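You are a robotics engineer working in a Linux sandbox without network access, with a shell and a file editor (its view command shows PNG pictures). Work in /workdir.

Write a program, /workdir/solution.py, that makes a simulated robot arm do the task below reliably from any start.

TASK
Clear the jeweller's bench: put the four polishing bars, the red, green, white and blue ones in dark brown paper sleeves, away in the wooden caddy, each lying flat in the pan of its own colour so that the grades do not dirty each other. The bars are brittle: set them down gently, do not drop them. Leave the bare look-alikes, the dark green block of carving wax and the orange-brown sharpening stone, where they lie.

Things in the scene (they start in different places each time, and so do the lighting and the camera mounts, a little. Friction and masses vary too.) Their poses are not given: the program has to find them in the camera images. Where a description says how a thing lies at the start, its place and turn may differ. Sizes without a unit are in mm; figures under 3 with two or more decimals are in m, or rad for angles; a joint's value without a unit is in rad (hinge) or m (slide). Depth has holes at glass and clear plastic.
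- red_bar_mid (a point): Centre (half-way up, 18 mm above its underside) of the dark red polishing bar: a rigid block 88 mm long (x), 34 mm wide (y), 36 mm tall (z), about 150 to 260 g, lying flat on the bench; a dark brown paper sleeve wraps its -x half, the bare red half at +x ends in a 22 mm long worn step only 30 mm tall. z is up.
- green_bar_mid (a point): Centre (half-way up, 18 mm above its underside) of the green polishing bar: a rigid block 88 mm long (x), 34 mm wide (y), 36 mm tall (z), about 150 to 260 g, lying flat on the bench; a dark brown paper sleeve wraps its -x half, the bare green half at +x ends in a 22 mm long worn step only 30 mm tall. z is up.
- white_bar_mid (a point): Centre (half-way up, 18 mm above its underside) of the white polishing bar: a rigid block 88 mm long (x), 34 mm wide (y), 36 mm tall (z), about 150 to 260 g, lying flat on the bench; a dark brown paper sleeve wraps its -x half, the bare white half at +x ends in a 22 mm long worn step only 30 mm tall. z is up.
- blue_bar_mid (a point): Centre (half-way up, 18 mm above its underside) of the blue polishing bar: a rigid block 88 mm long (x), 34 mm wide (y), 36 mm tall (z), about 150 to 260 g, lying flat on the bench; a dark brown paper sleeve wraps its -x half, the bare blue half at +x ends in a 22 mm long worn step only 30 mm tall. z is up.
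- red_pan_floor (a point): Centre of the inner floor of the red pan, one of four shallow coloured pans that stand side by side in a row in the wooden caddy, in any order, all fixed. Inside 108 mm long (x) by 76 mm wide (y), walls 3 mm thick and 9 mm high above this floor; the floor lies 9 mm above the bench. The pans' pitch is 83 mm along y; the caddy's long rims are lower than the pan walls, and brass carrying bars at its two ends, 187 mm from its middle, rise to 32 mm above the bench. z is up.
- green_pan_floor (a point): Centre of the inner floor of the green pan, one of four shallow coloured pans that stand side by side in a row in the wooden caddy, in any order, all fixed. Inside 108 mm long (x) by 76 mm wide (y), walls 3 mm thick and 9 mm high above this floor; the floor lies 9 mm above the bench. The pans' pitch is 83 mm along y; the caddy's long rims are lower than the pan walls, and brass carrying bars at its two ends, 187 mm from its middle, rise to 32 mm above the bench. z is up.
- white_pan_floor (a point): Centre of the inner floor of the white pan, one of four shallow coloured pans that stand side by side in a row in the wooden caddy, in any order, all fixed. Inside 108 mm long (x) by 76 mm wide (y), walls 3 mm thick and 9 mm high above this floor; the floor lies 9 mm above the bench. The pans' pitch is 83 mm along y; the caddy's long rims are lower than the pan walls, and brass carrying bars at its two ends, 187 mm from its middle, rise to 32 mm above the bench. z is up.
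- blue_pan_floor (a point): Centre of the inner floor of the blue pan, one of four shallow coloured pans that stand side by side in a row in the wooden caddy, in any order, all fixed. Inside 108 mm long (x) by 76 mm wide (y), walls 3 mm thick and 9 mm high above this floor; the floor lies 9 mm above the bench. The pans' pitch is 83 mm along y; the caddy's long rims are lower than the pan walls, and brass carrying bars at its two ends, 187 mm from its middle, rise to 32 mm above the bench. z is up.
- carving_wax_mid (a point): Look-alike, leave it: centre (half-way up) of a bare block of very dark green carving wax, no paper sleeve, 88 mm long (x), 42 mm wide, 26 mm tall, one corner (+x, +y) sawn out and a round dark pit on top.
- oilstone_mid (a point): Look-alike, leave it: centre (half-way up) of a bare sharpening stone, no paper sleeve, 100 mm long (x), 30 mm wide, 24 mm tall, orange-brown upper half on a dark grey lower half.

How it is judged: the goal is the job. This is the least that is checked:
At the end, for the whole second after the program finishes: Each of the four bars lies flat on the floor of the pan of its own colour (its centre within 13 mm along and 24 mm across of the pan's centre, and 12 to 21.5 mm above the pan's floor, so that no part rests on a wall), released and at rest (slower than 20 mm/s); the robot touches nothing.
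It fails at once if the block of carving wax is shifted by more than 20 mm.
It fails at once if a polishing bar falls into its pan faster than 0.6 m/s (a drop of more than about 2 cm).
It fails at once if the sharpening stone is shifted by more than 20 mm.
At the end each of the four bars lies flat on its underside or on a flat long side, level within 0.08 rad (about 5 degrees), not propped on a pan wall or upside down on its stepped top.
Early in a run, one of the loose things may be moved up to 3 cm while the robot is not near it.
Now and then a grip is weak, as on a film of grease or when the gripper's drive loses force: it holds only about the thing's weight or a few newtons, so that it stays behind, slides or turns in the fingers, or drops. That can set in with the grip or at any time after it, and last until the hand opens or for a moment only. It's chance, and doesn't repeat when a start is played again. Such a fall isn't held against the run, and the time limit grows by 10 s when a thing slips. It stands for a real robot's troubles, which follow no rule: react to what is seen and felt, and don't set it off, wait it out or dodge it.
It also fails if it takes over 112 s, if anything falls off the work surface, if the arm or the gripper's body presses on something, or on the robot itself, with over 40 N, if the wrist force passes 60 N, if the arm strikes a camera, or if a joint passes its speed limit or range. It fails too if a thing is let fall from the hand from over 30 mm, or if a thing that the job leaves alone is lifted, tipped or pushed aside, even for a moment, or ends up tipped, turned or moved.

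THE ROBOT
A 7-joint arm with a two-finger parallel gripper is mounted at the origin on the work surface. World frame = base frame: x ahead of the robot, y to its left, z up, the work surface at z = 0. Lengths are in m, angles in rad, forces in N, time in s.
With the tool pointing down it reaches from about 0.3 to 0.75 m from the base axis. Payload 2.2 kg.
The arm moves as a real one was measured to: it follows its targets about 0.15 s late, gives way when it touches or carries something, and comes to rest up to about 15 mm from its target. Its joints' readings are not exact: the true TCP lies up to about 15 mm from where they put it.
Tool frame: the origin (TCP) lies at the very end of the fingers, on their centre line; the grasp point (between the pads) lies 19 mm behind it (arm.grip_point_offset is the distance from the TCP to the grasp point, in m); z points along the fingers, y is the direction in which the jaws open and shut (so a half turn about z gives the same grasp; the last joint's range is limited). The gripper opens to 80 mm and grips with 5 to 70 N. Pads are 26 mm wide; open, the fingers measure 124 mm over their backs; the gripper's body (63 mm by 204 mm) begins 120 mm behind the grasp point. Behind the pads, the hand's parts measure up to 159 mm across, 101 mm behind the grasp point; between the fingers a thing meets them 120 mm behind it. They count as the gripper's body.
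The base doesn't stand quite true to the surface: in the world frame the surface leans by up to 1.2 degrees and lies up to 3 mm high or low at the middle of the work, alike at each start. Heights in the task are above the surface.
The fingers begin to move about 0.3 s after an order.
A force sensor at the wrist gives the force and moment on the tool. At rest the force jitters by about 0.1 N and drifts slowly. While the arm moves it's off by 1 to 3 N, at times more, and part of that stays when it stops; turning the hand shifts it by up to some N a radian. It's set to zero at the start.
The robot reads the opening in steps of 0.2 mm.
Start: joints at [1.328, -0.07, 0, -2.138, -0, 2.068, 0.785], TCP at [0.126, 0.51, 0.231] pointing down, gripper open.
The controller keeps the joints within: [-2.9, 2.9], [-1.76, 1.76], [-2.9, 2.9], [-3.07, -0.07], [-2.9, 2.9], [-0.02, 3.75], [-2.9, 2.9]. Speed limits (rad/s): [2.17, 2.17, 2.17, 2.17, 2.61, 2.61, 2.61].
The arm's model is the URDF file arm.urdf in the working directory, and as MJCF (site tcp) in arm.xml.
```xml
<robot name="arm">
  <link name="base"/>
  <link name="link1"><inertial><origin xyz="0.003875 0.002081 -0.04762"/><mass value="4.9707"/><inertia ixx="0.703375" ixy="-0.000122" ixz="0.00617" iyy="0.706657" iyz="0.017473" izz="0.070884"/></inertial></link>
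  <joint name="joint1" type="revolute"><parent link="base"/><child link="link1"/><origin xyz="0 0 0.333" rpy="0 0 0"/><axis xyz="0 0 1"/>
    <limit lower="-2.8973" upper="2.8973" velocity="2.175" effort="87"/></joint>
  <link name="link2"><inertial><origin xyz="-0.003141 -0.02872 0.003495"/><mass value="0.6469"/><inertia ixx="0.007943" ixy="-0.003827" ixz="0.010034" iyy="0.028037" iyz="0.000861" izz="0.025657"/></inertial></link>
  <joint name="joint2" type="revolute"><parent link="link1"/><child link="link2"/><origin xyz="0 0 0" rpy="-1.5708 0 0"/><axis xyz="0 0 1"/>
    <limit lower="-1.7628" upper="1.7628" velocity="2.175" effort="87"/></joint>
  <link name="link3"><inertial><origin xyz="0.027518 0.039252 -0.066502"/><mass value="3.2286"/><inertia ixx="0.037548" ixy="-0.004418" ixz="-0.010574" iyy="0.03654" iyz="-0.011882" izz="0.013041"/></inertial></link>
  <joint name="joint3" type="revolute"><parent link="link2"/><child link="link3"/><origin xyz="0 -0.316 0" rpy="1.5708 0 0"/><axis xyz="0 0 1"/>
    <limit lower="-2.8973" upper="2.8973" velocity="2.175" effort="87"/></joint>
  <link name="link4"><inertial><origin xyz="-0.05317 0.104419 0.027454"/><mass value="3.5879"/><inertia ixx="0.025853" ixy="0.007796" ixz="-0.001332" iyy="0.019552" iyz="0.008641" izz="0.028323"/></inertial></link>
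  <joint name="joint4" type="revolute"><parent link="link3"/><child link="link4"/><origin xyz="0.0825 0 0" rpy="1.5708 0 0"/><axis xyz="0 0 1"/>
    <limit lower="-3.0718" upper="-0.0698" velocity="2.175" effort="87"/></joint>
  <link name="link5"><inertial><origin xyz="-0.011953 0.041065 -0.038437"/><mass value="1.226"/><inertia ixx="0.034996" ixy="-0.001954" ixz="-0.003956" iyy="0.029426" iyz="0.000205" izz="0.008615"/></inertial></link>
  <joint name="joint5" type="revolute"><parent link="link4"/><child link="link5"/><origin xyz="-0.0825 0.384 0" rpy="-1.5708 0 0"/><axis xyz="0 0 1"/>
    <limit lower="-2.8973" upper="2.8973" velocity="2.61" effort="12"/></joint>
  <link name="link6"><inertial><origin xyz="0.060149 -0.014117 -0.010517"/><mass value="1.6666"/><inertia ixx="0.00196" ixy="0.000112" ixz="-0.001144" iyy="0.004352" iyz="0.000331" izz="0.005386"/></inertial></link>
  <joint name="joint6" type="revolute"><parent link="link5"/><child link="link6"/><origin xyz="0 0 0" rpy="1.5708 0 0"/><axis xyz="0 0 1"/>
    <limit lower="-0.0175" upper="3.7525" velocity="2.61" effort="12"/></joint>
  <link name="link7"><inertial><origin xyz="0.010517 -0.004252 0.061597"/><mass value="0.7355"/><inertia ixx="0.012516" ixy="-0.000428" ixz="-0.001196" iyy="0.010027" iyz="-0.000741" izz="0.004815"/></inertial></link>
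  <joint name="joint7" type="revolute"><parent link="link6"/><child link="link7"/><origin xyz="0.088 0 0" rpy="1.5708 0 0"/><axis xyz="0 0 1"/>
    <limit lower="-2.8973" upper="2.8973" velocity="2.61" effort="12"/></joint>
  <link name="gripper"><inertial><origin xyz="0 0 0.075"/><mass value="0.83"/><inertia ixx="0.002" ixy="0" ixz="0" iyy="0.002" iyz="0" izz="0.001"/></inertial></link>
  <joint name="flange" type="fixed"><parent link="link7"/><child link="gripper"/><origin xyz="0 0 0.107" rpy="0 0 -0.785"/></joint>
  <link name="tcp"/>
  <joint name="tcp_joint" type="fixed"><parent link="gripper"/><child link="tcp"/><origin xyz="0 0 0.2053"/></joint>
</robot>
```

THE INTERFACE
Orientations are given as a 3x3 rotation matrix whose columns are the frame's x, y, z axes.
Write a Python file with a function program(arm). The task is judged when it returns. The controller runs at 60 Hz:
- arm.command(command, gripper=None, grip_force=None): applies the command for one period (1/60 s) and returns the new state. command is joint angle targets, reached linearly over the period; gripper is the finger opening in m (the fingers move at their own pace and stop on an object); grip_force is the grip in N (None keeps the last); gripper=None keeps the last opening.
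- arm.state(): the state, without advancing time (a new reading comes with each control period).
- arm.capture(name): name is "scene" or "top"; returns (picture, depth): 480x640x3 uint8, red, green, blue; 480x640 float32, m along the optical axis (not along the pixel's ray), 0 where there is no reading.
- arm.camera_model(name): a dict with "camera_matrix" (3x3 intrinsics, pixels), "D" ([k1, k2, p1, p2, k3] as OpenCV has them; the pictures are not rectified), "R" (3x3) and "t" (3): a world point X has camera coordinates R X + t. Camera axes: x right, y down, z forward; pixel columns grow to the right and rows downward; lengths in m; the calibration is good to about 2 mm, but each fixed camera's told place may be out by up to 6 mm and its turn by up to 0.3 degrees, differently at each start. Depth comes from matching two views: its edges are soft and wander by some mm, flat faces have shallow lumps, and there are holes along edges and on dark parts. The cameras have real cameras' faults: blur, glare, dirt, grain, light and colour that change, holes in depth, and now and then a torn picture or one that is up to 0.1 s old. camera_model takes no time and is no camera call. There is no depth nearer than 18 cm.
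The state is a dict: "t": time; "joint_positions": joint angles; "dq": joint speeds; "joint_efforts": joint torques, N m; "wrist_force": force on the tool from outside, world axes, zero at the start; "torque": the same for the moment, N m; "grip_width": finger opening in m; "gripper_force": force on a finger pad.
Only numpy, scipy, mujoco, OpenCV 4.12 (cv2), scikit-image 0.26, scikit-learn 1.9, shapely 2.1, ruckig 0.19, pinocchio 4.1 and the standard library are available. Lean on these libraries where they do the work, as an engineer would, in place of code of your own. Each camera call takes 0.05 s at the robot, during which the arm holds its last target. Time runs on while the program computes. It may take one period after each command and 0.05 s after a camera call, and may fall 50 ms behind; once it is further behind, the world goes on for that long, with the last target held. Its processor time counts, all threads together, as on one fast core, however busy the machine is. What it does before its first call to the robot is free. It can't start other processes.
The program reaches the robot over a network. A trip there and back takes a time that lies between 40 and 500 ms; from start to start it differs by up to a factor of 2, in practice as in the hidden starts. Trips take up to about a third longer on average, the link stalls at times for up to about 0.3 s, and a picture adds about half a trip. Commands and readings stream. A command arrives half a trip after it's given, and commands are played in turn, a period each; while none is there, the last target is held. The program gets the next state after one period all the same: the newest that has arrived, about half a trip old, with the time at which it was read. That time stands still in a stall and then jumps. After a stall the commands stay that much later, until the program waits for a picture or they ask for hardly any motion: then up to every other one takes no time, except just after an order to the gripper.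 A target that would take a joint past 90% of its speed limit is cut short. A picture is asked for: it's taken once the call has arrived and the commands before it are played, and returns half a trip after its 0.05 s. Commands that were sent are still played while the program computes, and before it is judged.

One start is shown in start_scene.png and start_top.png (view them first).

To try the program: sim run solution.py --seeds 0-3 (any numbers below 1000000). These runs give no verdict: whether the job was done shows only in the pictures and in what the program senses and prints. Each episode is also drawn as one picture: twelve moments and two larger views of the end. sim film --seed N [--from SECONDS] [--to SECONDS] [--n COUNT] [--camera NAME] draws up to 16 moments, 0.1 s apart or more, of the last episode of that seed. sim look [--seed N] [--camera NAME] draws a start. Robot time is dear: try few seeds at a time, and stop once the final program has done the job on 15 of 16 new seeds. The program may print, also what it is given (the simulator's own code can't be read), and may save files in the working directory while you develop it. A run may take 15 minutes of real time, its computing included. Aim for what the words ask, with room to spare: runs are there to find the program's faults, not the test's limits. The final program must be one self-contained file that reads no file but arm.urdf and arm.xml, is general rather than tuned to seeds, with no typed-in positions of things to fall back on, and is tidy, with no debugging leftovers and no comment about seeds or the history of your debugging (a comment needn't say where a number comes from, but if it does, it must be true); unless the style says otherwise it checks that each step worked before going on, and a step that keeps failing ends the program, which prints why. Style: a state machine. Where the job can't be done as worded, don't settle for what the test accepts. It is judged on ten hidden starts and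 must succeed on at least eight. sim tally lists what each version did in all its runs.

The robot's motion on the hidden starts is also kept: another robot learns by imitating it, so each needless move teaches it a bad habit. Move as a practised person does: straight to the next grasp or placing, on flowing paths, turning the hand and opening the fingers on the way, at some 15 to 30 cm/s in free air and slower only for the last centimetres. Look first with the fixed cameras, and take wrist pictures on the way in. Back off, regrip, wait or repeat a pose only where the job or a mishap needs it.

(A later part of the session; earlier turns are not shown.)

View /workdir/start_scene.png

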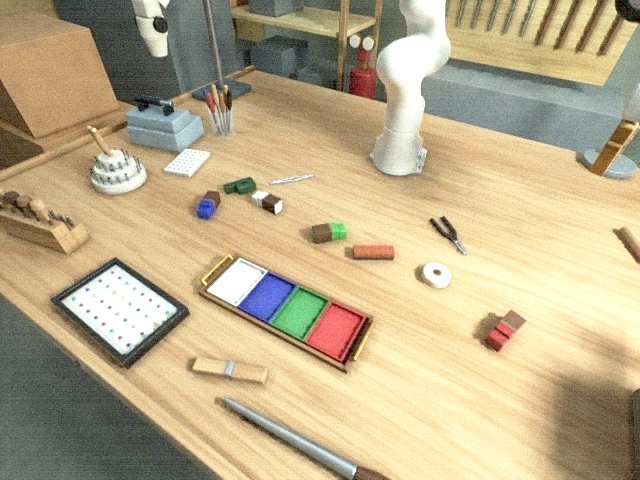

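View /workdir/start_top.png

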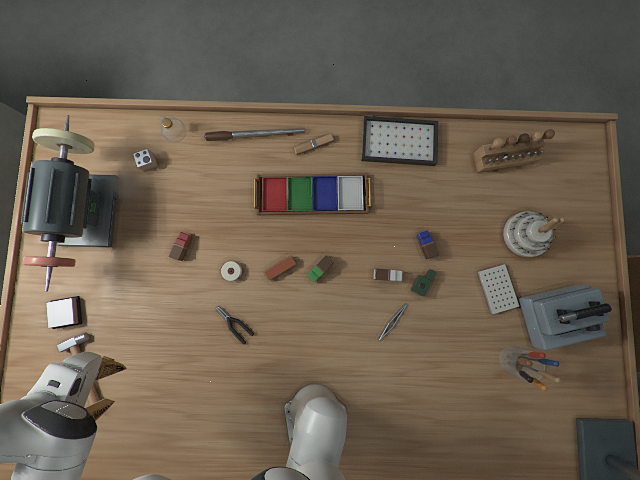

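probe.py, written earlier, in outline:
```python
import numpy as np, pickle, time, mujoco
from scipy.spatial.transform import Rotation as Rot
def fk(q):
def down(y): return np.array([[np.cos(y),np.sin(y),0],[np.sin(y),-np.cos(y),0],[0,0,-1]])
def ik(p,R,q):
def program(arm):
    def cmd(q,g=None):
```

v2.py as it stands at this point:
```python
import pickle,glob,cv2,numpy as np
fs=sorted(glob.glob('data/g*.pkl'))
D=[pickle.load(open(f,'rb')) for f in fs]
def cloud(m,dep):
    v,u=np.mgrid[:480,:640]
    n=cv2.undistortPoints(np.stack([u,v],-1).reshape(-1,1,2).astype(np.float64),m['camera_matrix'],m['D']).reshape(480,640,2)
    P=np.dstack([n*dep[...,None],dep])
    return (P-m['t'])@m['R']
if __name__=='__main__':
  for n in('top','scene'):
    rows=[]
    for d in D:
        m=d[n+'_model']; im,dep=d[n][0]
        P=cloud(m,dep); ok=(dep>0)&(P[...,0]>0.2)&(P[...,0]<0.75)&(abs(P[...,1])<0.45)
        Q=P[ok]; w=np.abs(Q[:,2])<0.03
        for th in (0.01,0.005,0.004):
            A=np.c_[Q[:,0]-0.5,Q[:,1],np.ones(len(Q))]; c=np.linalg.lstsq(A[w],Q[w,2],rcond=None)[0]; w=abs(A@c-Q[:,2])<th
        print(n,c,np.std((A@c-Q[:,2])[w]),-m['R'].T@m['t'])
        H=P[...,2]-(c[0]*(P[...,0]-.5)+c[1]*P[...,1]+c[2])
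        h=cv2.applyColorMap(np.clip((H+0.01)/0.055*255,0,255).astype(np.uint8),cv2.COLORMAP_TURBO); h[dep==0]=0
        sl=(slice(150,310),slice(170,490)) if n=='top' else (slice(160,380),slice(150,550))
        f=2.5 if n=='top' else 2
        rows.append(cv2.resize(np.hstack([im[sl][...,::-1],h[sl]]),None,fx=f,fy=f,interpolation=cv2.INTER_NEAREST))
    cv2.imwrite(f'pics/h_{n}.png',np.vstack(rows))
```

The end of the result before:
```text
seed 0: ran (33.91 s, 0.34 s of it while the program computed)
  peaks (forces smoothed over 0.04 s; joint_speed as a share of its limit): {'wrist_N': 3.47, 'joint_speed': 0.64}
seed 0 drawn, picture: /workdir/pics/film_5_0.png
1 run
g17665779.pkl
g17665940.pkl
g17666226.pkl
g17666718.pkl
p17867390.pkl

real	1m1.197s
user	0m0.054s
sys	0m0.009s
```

```bash
cd /workdir; cat > v3.py <<'E'
import pickle,glob,cv2,numpy as np
from probe import fk
np.set_printoptions(precision=4,suppress=True,linewidth=160)
d=pickle.load(open(sorted(glob.glob('data/p*.pkl'))[-1],'rb'))
L=d['log']; 
tiles=[]
for n,(im,dep),s,k in d['caps']:
    if n!='scene' or k==0: continue
    m=d['models'][n]; p=fk(s['joint_positions'])[0]; pc=fk(L[k-1][0])[0]
    print(p,(p-pc)*1000,(s['joint_positions']-L[k-1][0])*1000,s['wrist_force'],s['torque'],s['grip_width'])
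    u=m['camera_matrix']@(m['R']@p+m['t']); u=u[:2]/u[2]
    big=cv2.getRectSubPix(im[...,::-1].copy(),(130,160),(u[0],u[1]-50)); big=cv2.resize(big,None,fx=3,fy=3,interpolation=cv2.INTER_CUBIC)
    cv2.circle(big,(195,390),3,(0,255,0),-1); tiles.append(big)
tiles=tiles[:12]
cv2.imwrite('pics/a.png',np.vstack([np.hstack(tiles[i:i+4]) for i in (0,4,8)]))
import matplotlib; matplotlib.use('Agg'); import matplotlib.pyplot as plt
t=np.arange(len(L))/60
f,ax=plt.subplots(5,1,figsize=(16,14))
P=np.array([fk(l[0])[0] for l in L]);Q=np.array([fk(l[2]['joint_positions'])[0] for l in L])
for k in range(3):
    ax[k].plot(t,P[:,k]);ax[k].plot(t,Q[:,k])
ax[3].plot(t,[l[2]['wrist_force'] for l in L]); ax[4].plot(t[:-12],(Q[12:]-P[:-12])*1000)
plt.savefig('pics/b.png')
E
python v3.py
```

View /workdir/pics/a.png

View /workdir/pics/film_5_0.png

```text
[0.415  0.3255 0.0753] [-4.9815 -4.5318  0.3087] [ 16.7306  -8.3154 -16.531   -6.9492   0.0089 -16.0126  10.7208] [ 1.2428 -0.5079 -0.3365] [ 0.0126 -0.0353 -0.007 ] 0.060021000000000005
[0.4446 0.0983 0.0754] [-5.3825 -1.7058  0.3817] [ 14.5655  -2.4478 -15.7378   4.2763   0.0096 -27.8135 -14.9261] [ 1.8557 -4.4047 -0.09  ] [-0.0611 -0.1105 -0.0325] 0.060021000000000005
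[ 0.3947 -0.3247  0.0755] [-5.3138  5.3356  0.4836] [ 18.8439  -9.666  -16.4789  -7.4569   0.0105 -18.5776   9.9876] [ 0.4751 -5.5167 -0.0495] [-0.1447 -0.0585 -0.0453] 0.060021000000000005
[ 0.4754 -0.1477  0.0753] [-4.5999  2.2769  0.3074] [-16.457   -3.0104  17.2801   1.6628   0.0125 -21.6826  15.9154] [ 1.9454 -1.1844 -0.2061] [-0.0751 -0.0561 -0.0253] 0.060021000000000005
[ 0.6244 -0.1203  0.0706] [ 4.396  -0.3289 -4.4213] [-13.5754   8.4122  13.3037  -3.6512   0.0051  27.0565 -15.5087] [ 2.1949 -2.5126  0.0522] [-0.077  -0.0073 -0.0241] 0.034029000000000004
[0.6136 0.1187 0.075 ] [-6.3788 -1.346   0.0076] [-17.4036  -7.6426  15.9291  -8.8111   0.0037 -12.7399 -14.9155] [ 1.9784 -2.5903 -0.2067] [-0.0582 -0.0839 -0.022 ] 0.034029000000000004
[0.6599 0.2003 0.2484] [-0.0718  0.3207 -1.6194] [-14.2971 -16.8773  15.3544 -33.4834   0.0048  31.6456 -14.6911] [ 2.2051 -2.6941 -0.2131] [-0.0722 -0.022  -0.0348] 0.060021000000000005
[0.6598 0.2004 0.2484] [-0.1576  0.4494 -1.6387] [-14.0826 -16.8744  15.3555 -33.4939   0.0025  31.514   15.1821] [ 2.2736 -1.4642 -0.0657] [-0.0545 -0.0218 -0.0151] 0.060021000000000005
[0.6599 0.2005 0.2485] [-0.0731  0.4752 -1.5078] [-14.0822 -16.8842  15.3535 -33.2384   0.0098  31.5174  15.1024] [0.5883 0.0096 0.1906] [-0.0696  0.0216 -0.0061] 0.060021000000000005
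[0.66   0.2005 0.2486] [-0.0257  0.4857 -1.4326] [-14.0872 -16.8868  15.3545 -33.0844   0.0082  31.5045  15.0561] [-1.4493 -0.085   0.0985] [-0.0979  0.0206 -0.0052] 0.060021000000000005
[0.66   0.2005 0.2486] [-0.0146  0.4903 -1.4226] [-14.0866 -16.8819  15.3542 -33.0592   0.0122  31.5168  15.0753] [-3.4205 -1.8762  0.2529] [-0.1395  0.0345 -0.0106] 0.060021000000000005
[0.66   0.2005 0.2486] [-0.0162  0.4944 -1.4218] [-14.0792 -16.8831  15.3549 -33.059    0.0079  31.515  -14.6103] [ 2.2013 -1.4946  0.0308] [-0.0688 -0.0217 -0.0196] 0.080028
[0.66   0.2005 0.2486] [-0.0176  0.4905 -1.4263] [-14.0857 -16.876   15.3569 -33.0565   0.0071  31.5066 -14.5965] [ 2.2053 -1.4732  0.0158] [-0.056  -0.0203 -0.026 ] 0.000513
Traceback (most recent call last):
  File "/workdir/v3.py", line 16, in <module>
    import matplotlib; matplotlib.use('Agg'); import matplotlib.pyplot as plt
    ^^^^^^^^^^^^^^^^^
ModuleNotFoundError: No module named 'matplotlib'
```

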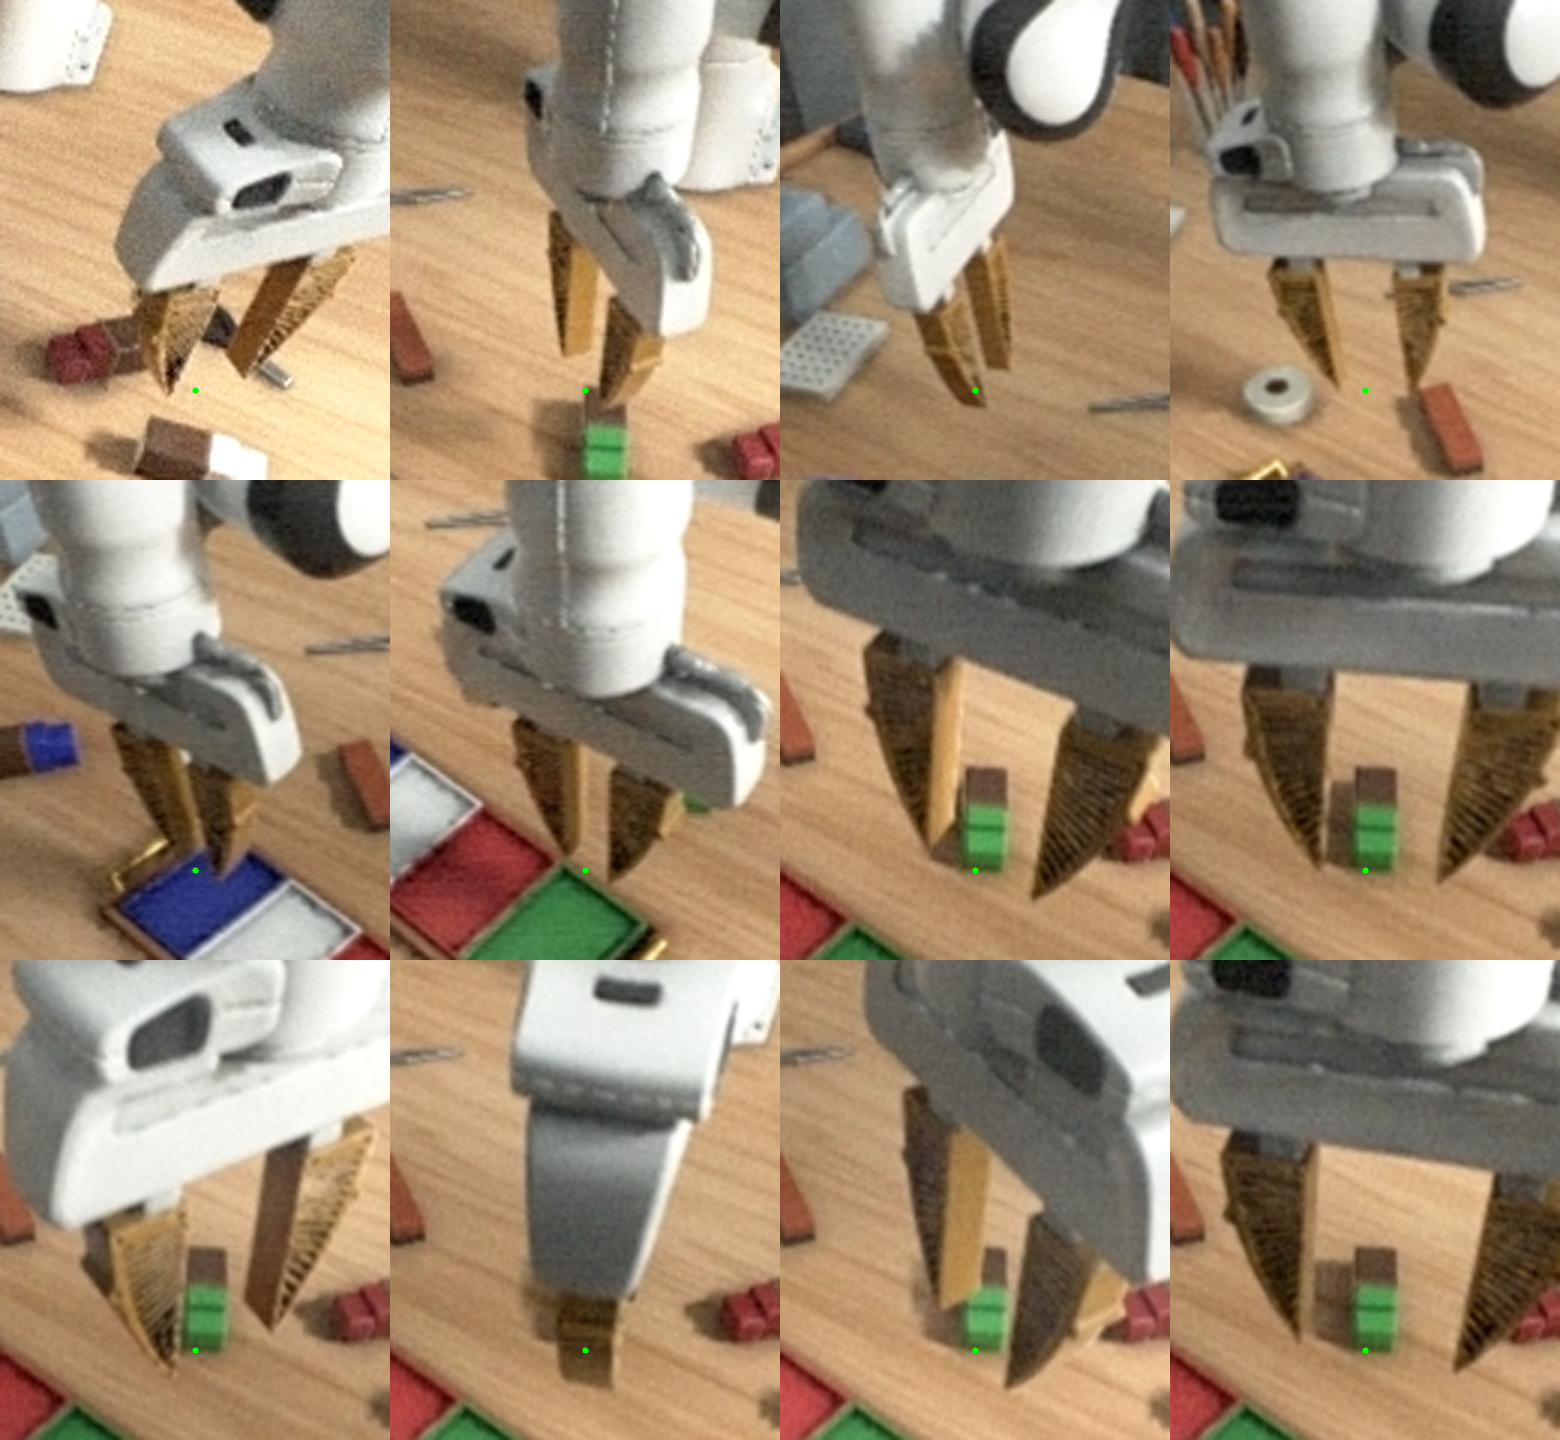

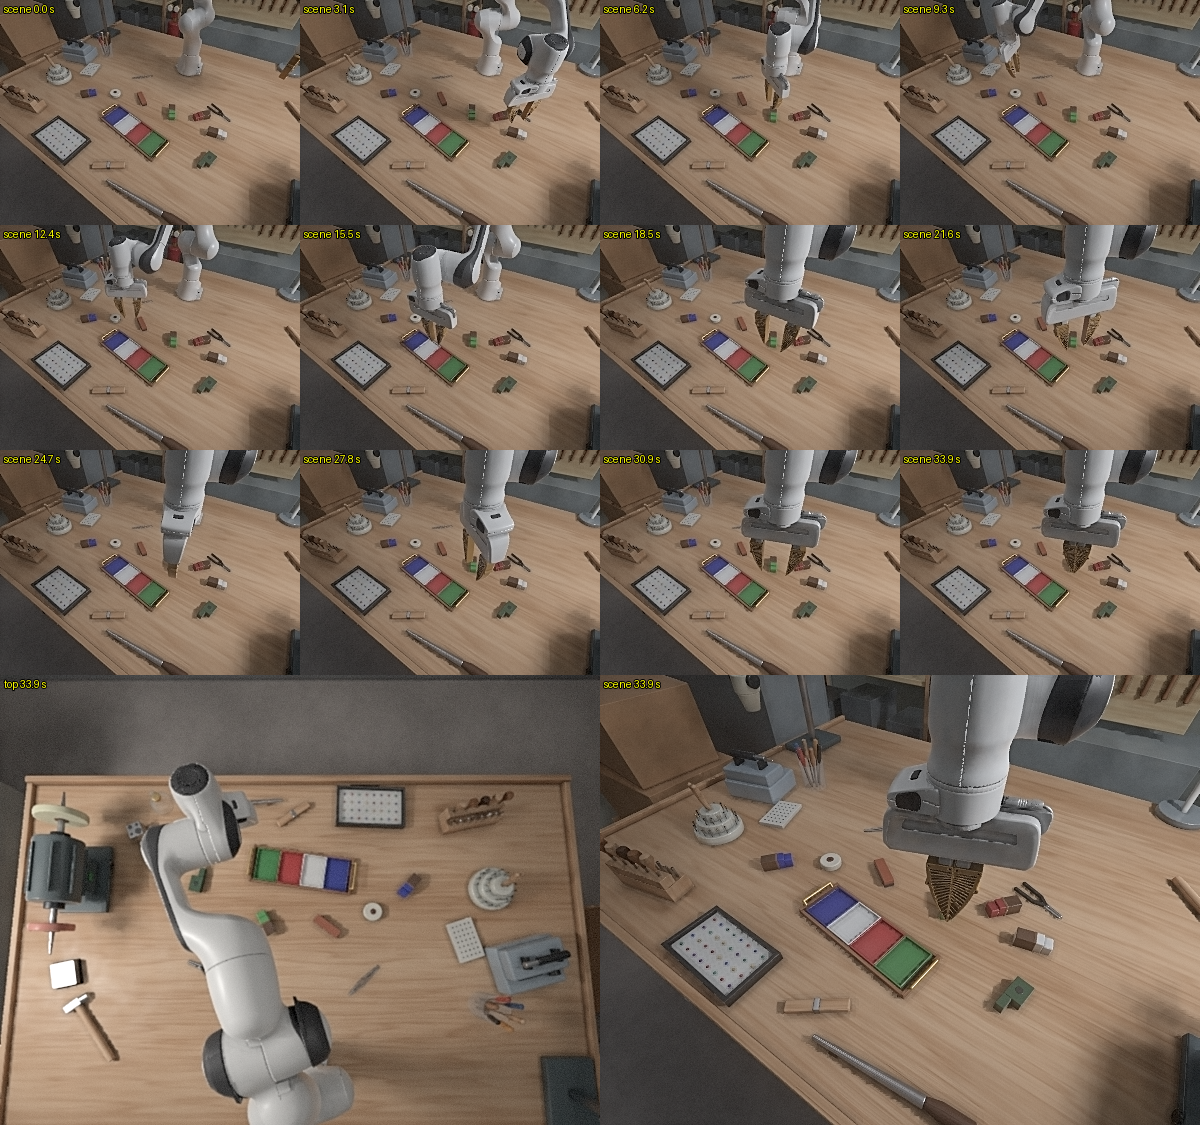

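```bash
cd /workdir; cat > pl.py <<'E'
import cv2,numpy as np
COL=[(200,60,0),(0,130,0),(0,0,220),(160,0,160),(0,150,200),(90,90,90),(0,0,0)]
def panel(t,Y,title='',W=1600,H=200,lim=None):
    Y=np.asarray(Y,float).reshape(len(t),-1); im=np.full((H,W,3),255,np.uint8)
    lo,hi=lim or (np.nanmin(Y),np.nanmax(Y)); hi+=1e-9
    X=lambda a:(60+(a-t[0])/(t[-1]-t[0])*(W-70)); Z=lambda y:H-10-(y-lo)/(hi-lo)*(H-20)
    for s in range(int(t[0])+1,int(t[-1])+1):
        cv2.line(im,(int(X(s)),0),(int(X(s)),H),(230,230,230)); cv2.putText(im,str(s),(int(X(s)),H-2),0,.35,(0,0,0))
    for y in np.linspace(lo,hi,5):
        cv2.line(im,(60,int(Z(y))),(W,int(Z(y))),(230,230,230)); cv2.putText(im,f'{y:.3g}',(0,int(Z(y))+4),0,.4,(0,0,0))
    if lo<0<hi: cv2.line(im,(60,int(Z(0))),(W,int(Z(0))),(150,150,150))
    for k in range(Y.shape[1]):
        cv2.polylines(im,[np.c_[X(t),np.clip(Z(Y[:,k]),-5,H+5)].astype(np.int32)],False,COL[k%7],1,cv2.LINE_AA)
    cv2.putText(im,title,(70,14),0,.5,(0,0,0)); return im
E
cat > v4.py <<'E'
import pickle,glob,cv2,numpy as np
from probe import fk
from pl import panel
from v2 import cloud
np.set_printoptions(precision=4,suppress=True,linewidth=160)
d=pickle.load(open(sorted(glob.glob('data/p*.pkl'))[-1],'rb'))
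L=d['log'][:1150]; t=np.arange(len(L))/60
C=np.array([l[0] for l in L]);Q=np.array([l[2]['joint_positions'] for l in L]);V=np.array([l[2]['dq'] for l in L])
Vc=np.gradient(C,axis=0)*60
ims=[panel(t,np.c_[C[:,j]-Q[:,j],Vc[:,j]*.15,V[:,j]*.15],f'j{j+1} err, .15*vcmd, .15*v') for j in (0,1,2,3,5,6)]
ims.append(panel(t,[l[2]['wrist_force'] for l in L],'F'))
cv2.imwrite('pics/b.png',np.vstack(ims))
print(np.unique(np.round(np.diff([l[2]['t'] for l in d['log']]),3),return_counts=True))
# regression err = a*v + b*sign(v) + c*acc
for j in (0,1,3,5,6):
  best=[]
  for dl in range(0,12):
    e=C[:len(C)-dl,j]-Q[dl:,j]; v=V[dl:,j]; a=np.gradient(cv2.GaussianBlur(v,(1,9),2).ravel())*60; w=abs(v)>.04
    A=np.c_[v,v>0,v<0,a][w]; c=np.linalg.lstsq(A,e[w],rcond=None)[0]; best.append((np.std(A@c-e[w]),dl,c))
  print(j,min(best,key=lambda b:b[0]))
rows=[]
for n,(im,dep),s,k in d['caps']:
    if n!='scene' or k==0: continue
    p,R,_=fk(s['joint_positions']); P=cloud(d['models'][n],dep)[dep>0]; c=im[dep>0][:,::-1]
    T=(P-p)@R; w=(abs(T[:,0])<.07)&(abs(T[:,1])<.13)&(T[:,2]<.02)&(T[:,2]>-.24); T=T[w];c=c[w]
    a=np.full((400,390,3),255,np.uint8)
    for g in range(-12,13,2):
        cv2.line(a,(0,int(370+g*30-360)),(390,int(370+g*30-360)),(220,220,220))
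    for (x,y,z),cc in zip(T,c):
        cv2.circle(a,(int(130+y*1000*1.1),int(370+z*1500)),1,tuple(map(int,cc*.7)),-1)
        cv2.circle(a,(int(320+x*1000*1.1),int(370+z*1500)),1,tuple(map(int,cc*.7)),-1)
    cv2.line(a,(130,0),(130,400),(0,0,255));cv2.line(a,(320,0),(320,400),(0,0,255));cv2.line(a,(0,370),(390,370),(0,0,255))
    rows.append(a)
cv2.imwrite('pics/a.png',np.vstack([np.hstack(rows[i:i+4]) for i in (0,4,8)]))
E
python v4.py
```

View /workdir/pics/b.png

View /workdir/pics/a.png

```text
(array([0.   , 0.017, 0.217, 0.3  , 0.5  ]), array([  17, 1661,    1,   11,    1]))
0 (np.float64(0.003343078378522262), 6, array([ 0.1   ,  0.0144, -0.0155,  0.0051]))
1 (np.float64(0.01062924613497018), 10, array([ 0.0932,  0.0059, -0.0164,  0.0074]))
3 (np.float64(0.011534562799879076), 11, array([ 0.075 ,  0.0129, -0.0098, -0.005 ]))
5 (np.float64(0.009981584872962962), 11, array([ 0.0655,  0.0167, -0.0199, -0.    ]))
6 (np.float64(0.011070650649964148), 9, array([ 0.1183,  0.0053, -0.0005, -0.0008]))
```

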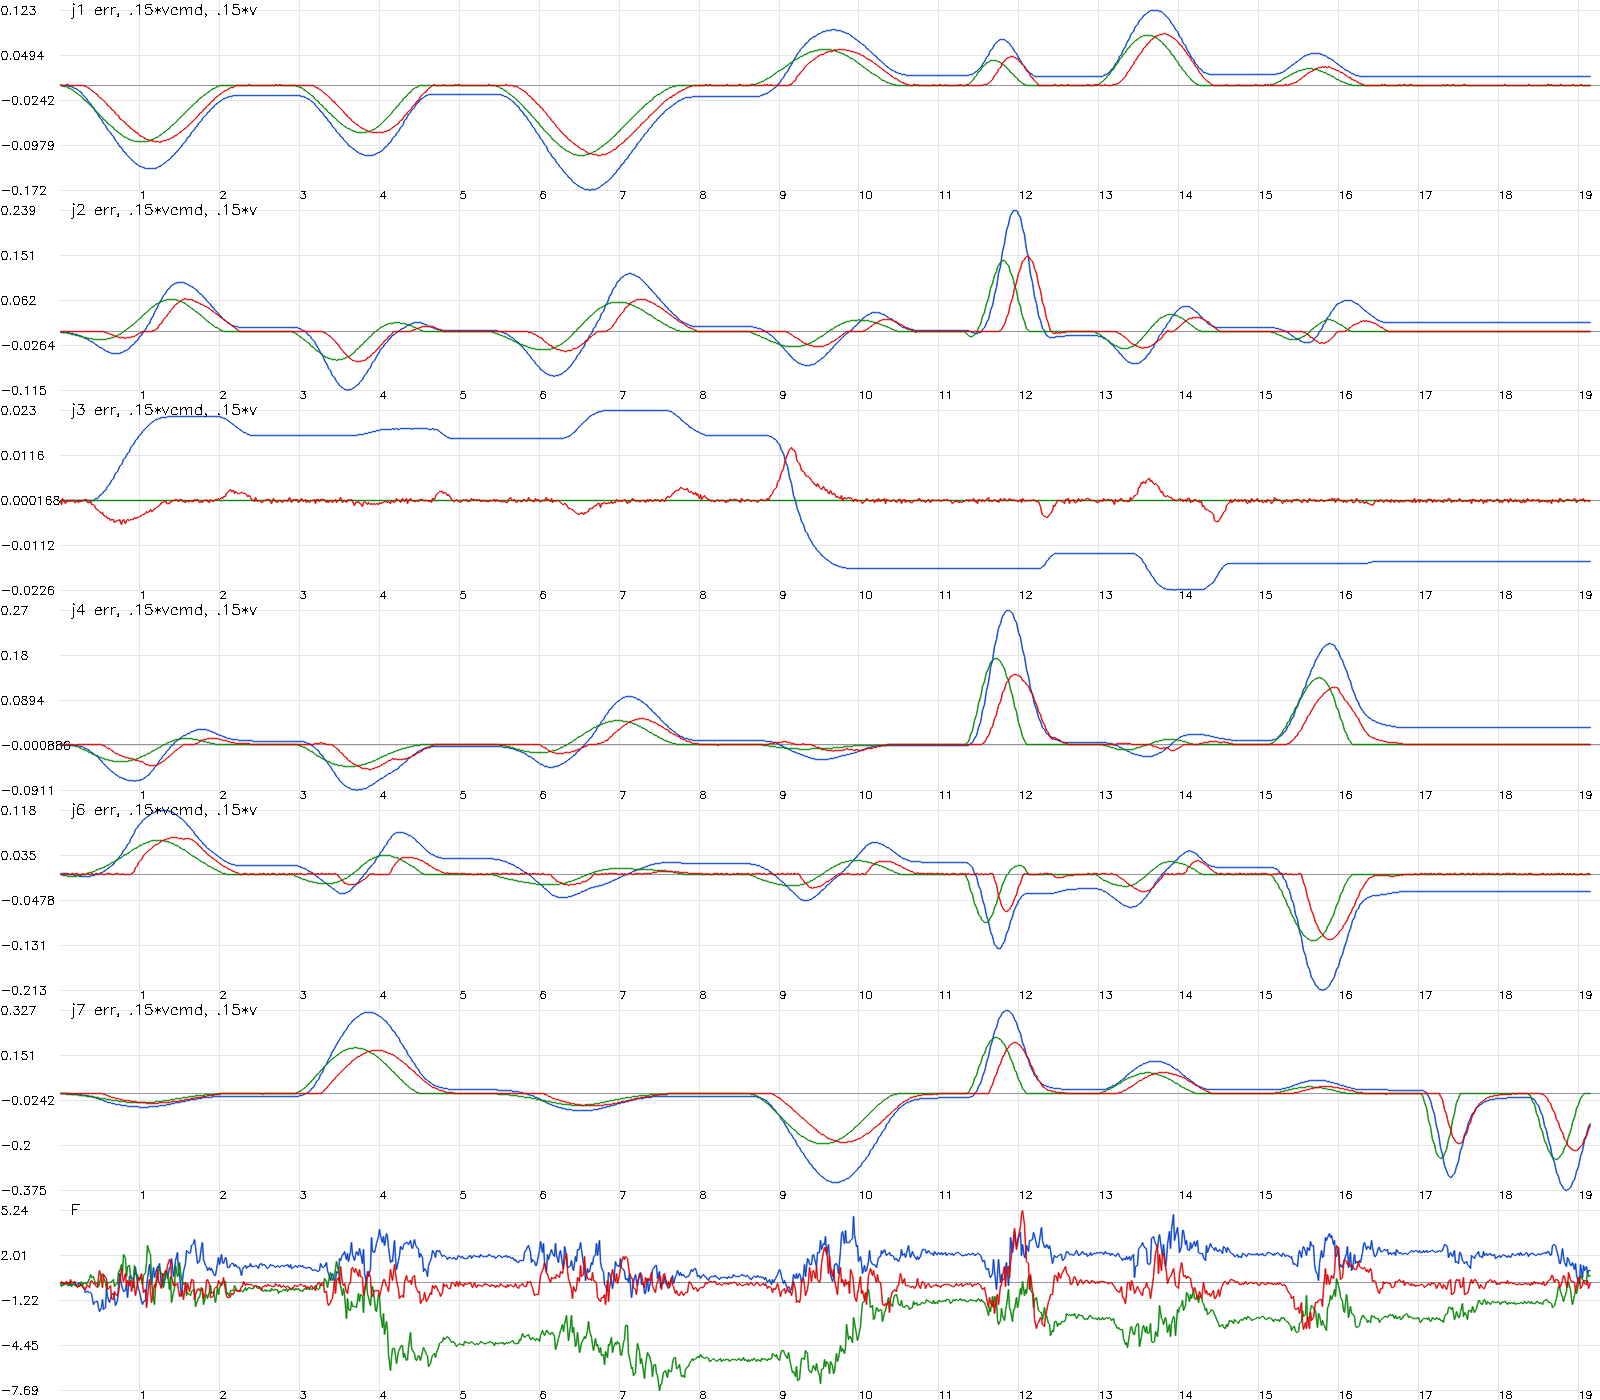

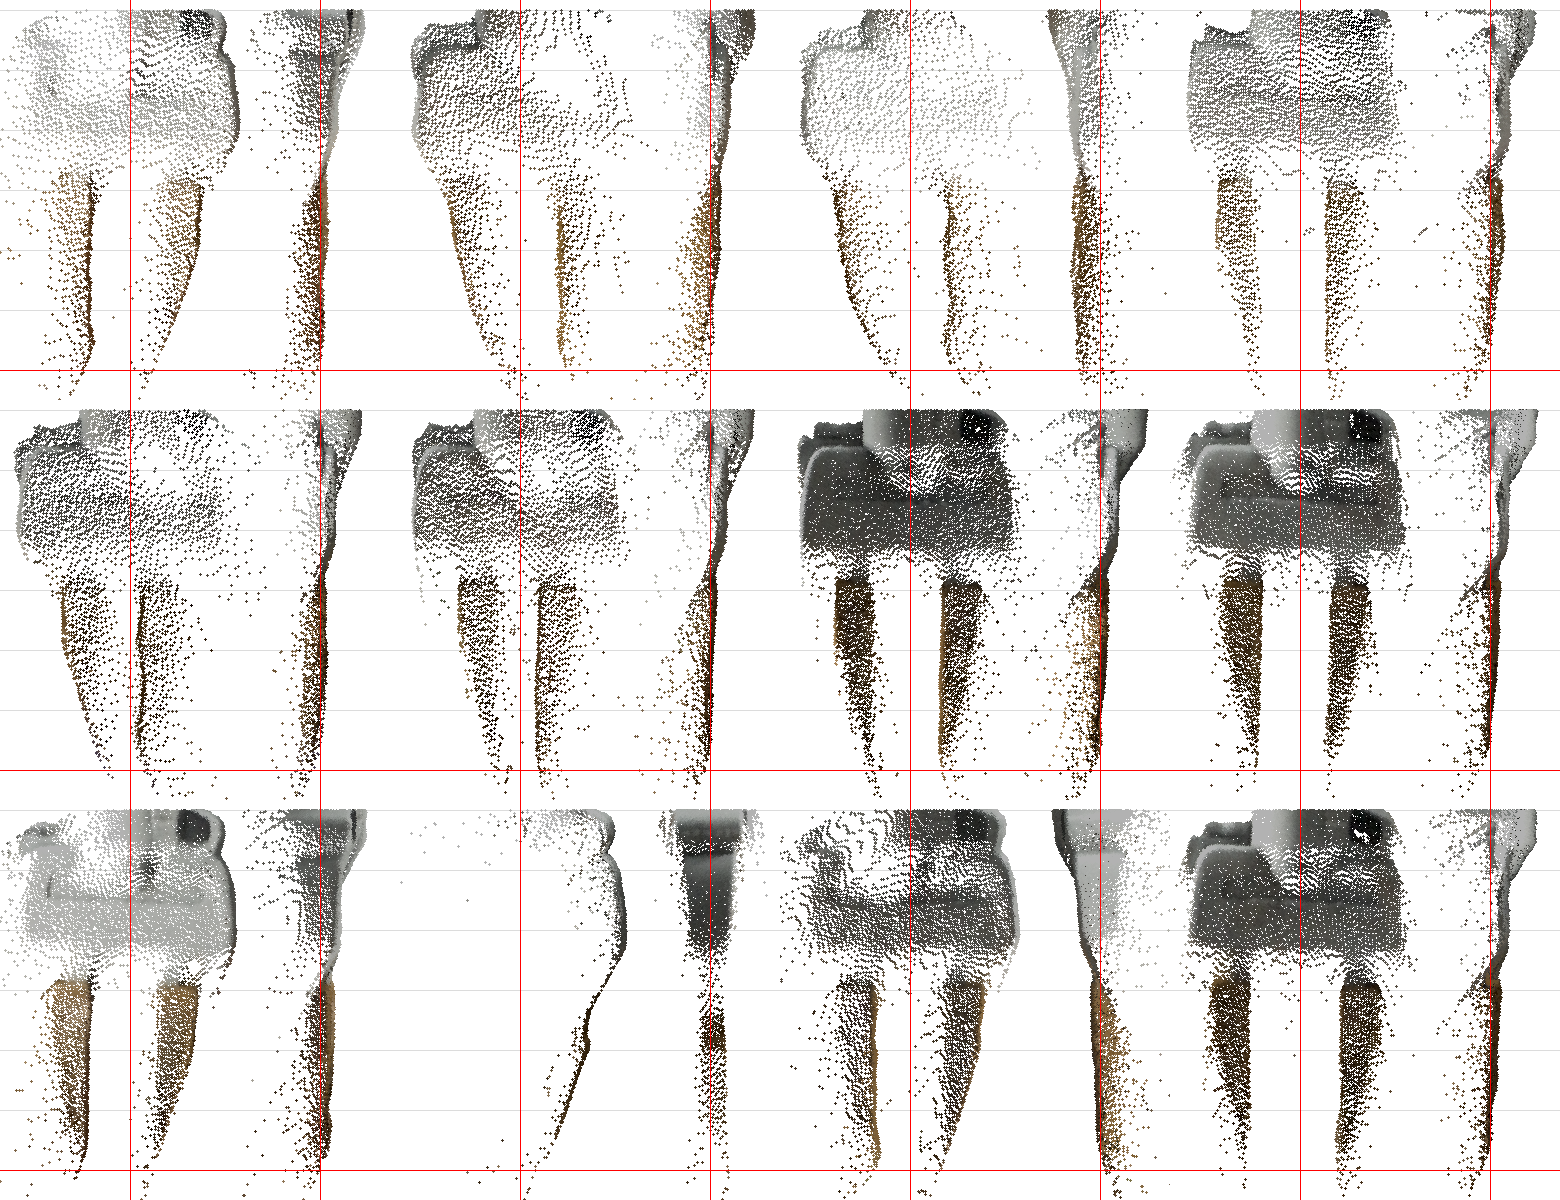

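```bash
cd /workdir; cat > idn.py <<'E'
import pickle,glob,cv2,numpy as np,mujoco
from probe import fk,M,Dd
from pl import panel
np.set_printoptions(precision=3,suppress=True,linewidth=160)
d=pickle.load(open(sorted(glob.glob('data/p*.pkl'))[-1],'rb'))
L=d['log']; t=np.arange(len(L))/60
C=np.array([l[0] for l in L]);Q=np.array([l[2]['joint_positions'] for l in L]);V=np.array([l[2]['dq'] for l in L]);T=np.array([l[2]['joint_efforts'] for l in L])
from scipy.signal import savgol_filter as sg
V=sg(Q,7,3,deriv=1,delta=1/60,axis=0);A=sg(Q,9,3,deriv=2,delta=1/60,axis=0)
G=[];ID=[];Js=[]
for q,v,a in zip(Q,V,A):
    Js.append(fk(q)[2]); Dd.qvel[:]=0; mujoco.mj_forward(M,Dd); G.append(Dd.qfrc_bias.copy())
    Dd.qvel[:]=v; mujoco.mj_forward(M,Dd); r=np.zeros(7); mujoco.mj_mulM(M,Dd,r,a); ID.append(r+Dd.qfrc_bias)
G=np.array(G);ID=np.array(ID);Js=np.array(Js)
cv2.imwrite('pics/b.png',np.vstack([panel(t,np.c_[(T-G)[:,j],(T-ID)[:,j],V[:,j]*3],f'j{j+1} T-G, T-ID, 3v') for j in range(7)]))
# e-model: Kq e + J'Kx J e - Kd v - J' Dx J v = (ID-G) + fric
from scipy.optimize import least_squares
for off in (0,0.1,0.2053):
 S=np.array([[0,-1,0],[1,0,0],[0,0,0]])*off
 J2=Js.copy(); J2[:,:3]-=np.einsum('ij,njk->nik',S,Js[:,3:])
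 for dl in (3,4,5,6,7):
  e=np.roll(C,dl,0)-Q; rows=[];y=[]
  for j in range(7):
    w=(abs(V[:,j])>.03)&(t>.2); X=np.zeros((w.sum(),7*3+4))
    X[:,j]=e[w,j];X[:,7+j]=-V[w,j];X[:,14+j]=-np.sign(V[w,j])
    for k,(sl,z) in enumerate([(slice(0,3),e),(slice(3,6),e),(slice(0,3),-V),(slice(3,6),-V)]):
        X[:,21+k]=np.einsum('ni,nik,nk->n',J2[w][:,sl,j],J2[w][:,sl],z[w])
    rows.append(X);y.append((ID-G)[w,j])
  X=np.vstack(rows);y=np.concatenate(y)
  c=np.linalg.lstsq(X,y,rcond=None)[0]; print(off,dl,np.std(X@c-y).round(3),np.std(y).round(3),c[:7],c[7:14],c[14:21],c[21:])
E
python idn.py
```

View /workdir/pics/b.png

```text
0 3 0.465 1.175 [ 52.344  47.186  46.286 -14.044  -0.     20.982   0.911] [10.828  5.996 -4.804  0.391  0.     2.337  0.359] [ 1.033  1.319  0.9   -0.128  0.     0.965 -0.034] [246.086  -0.585  20.655  -0.232]
0 4 0.463 1.175 [ 69.837  53.695  45.282 -15.858   0.     25.946   0.838] [12.444  6.768 -5.229  0.359  0.     2.857  0.374] [ 1.274  1.383  0.892 -0.138  0.     1.093 -0.041] [265.747  -0.544  19.03   -0.252]
0 5 0.473 1.175 [ 90.51   60.779  43.85  -17.927   0.     32.115   0.778] [13.853  7.495 -5.673  0.315  0.     3.426  0.399] [ 1.556  1.441  0.882 -0.145  0.     1.247 -0.05 ] [287.954  -0.525  17.121  -0.281]
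0 6 0.499 1.175 [110.447  67.754  41.474 -20.053  -0.     39.513   0.933] [14.466  8.045 -6.176  0.279  0.     3.992  0.458] [ 1.817  1.481  0.862 -0.143  0.     1.428 -0.061] [314.618  -0.727  15.144  -0.344]
0 7 0.545 1.175 [120.383  73.482  37.259 -22.097   0.     47.851   1.687] [13.467  8.25  -6.824  0.245 -0.     4.458  0.579] [ 1.915  1.489  0.814 -0.128  0.     1.627 -0.075] [347.597  -1.532  13.283  -0.462]
0.1 3 0.42 1.175 [31.863 34.799 45.229 -9.046 -0.    17.825 -0.347] [ 7.302  4.103 -0.829  1.137  0.     2.031  0.041] [ 0.742  1.324  0.743 -0.028  0.     0.699 -0.009] [304.136   0.688  30.068   0.064]
0.1 4 0.412 1.175 [44.568 39.278 43.602 -9.58   0.    21.82  -0.621] [ 8.538  4.721 -0.955  1.287 -0.     2.415  0.027] [ 0.911  1.381  0.703 -0.024 -0.     0.808 -0.013] [336.694   0.928  29.335   0.068]
0.1 5 0.415 1.175 [ 59.926  44.127  41.535 -10.169   0.     26.892  -0.918] [ 9.662  5.324 -1.152  1.435  0.     2.85   0.024] [ 1.115  1.434  0.661 -0.016  0.     0.94  -0.017] [374.275   1.181  28.158   0.06 ]
0.1 6 0.434 1.175 [ 75.108  48.811  38.585 -10.869   0.     33.161  -1.102] [10.225  5.817 -1.454  1.555 -0.     3.304  0.049] [ 1.307  1.476  0.611  0.     0.     1.098 -0.023] [418.539   1.314  26.583   0.025]
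0.1 7 0.474 1.175 [ 83.061  52.41   33.894 -11.924  -0.     40.502  -0.901] [ 9.576  6.065 -1.923  1.587  0.     3.705  0.122] [ 1.381  1.492  0.538  0.025  0.     1.275 -0.031] [470.635   1.057  24.616  -0.055]
0.2053 3 0.403 1.175 [19.607 22.135 43.353 -0.761 -0.    11.532 -1.303] [ 4.955  2.366  2.2    2.489  0.     1.449 -0.194] [0.602 1.319 0.569 0.026 0.    0.316 0.009] [338.04    1.655  36.247   0.283]
0.2053 4 0.39 1.175 [28.506 24.126 41.349  0.507  0.    13.389 -1.907] [ 5.795  2.791  2.638  2.861  0.     1.576 -0.265] [ 0.717  1.366  0.49   0.039 -0.     0.367  0.01 ] [380.624   2.225  36.457   0.338]
0.2053 5 0.387 1.175 [39.319 25.985 38.899  2.131  0.    15.649 -2.633] [ 6.551  3.207  3.015  3.256  0.     1.71  -0.332] [0.859 1.409 0.406 0.059 0.    0.428 0.012] [430.963   2.905  36.202   0.387]
0.2053 6 0.4 1.175 [50.144 27.287 35.641  3.845 -0.    18.359 -3.396] [ 6.912  3.562  3.268  3.6   -0.     1.839 -0.379] [ 0.994  1.442  0.313  0.086 -0.     0.499  0.014] [490.347   3.613  35.329   0.415]
0.2053 7 0.434 1.175 [55.987 27.393 30.806  4.933 -0.    21.468 -3.996] [ 6.403  3.777  3.301  3.756 -0.     1.936 -0.385] [1.048 1.455 0.199 0.114 0.    0.575 0.016] [558.677   4.153  33.599   0.402]
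```

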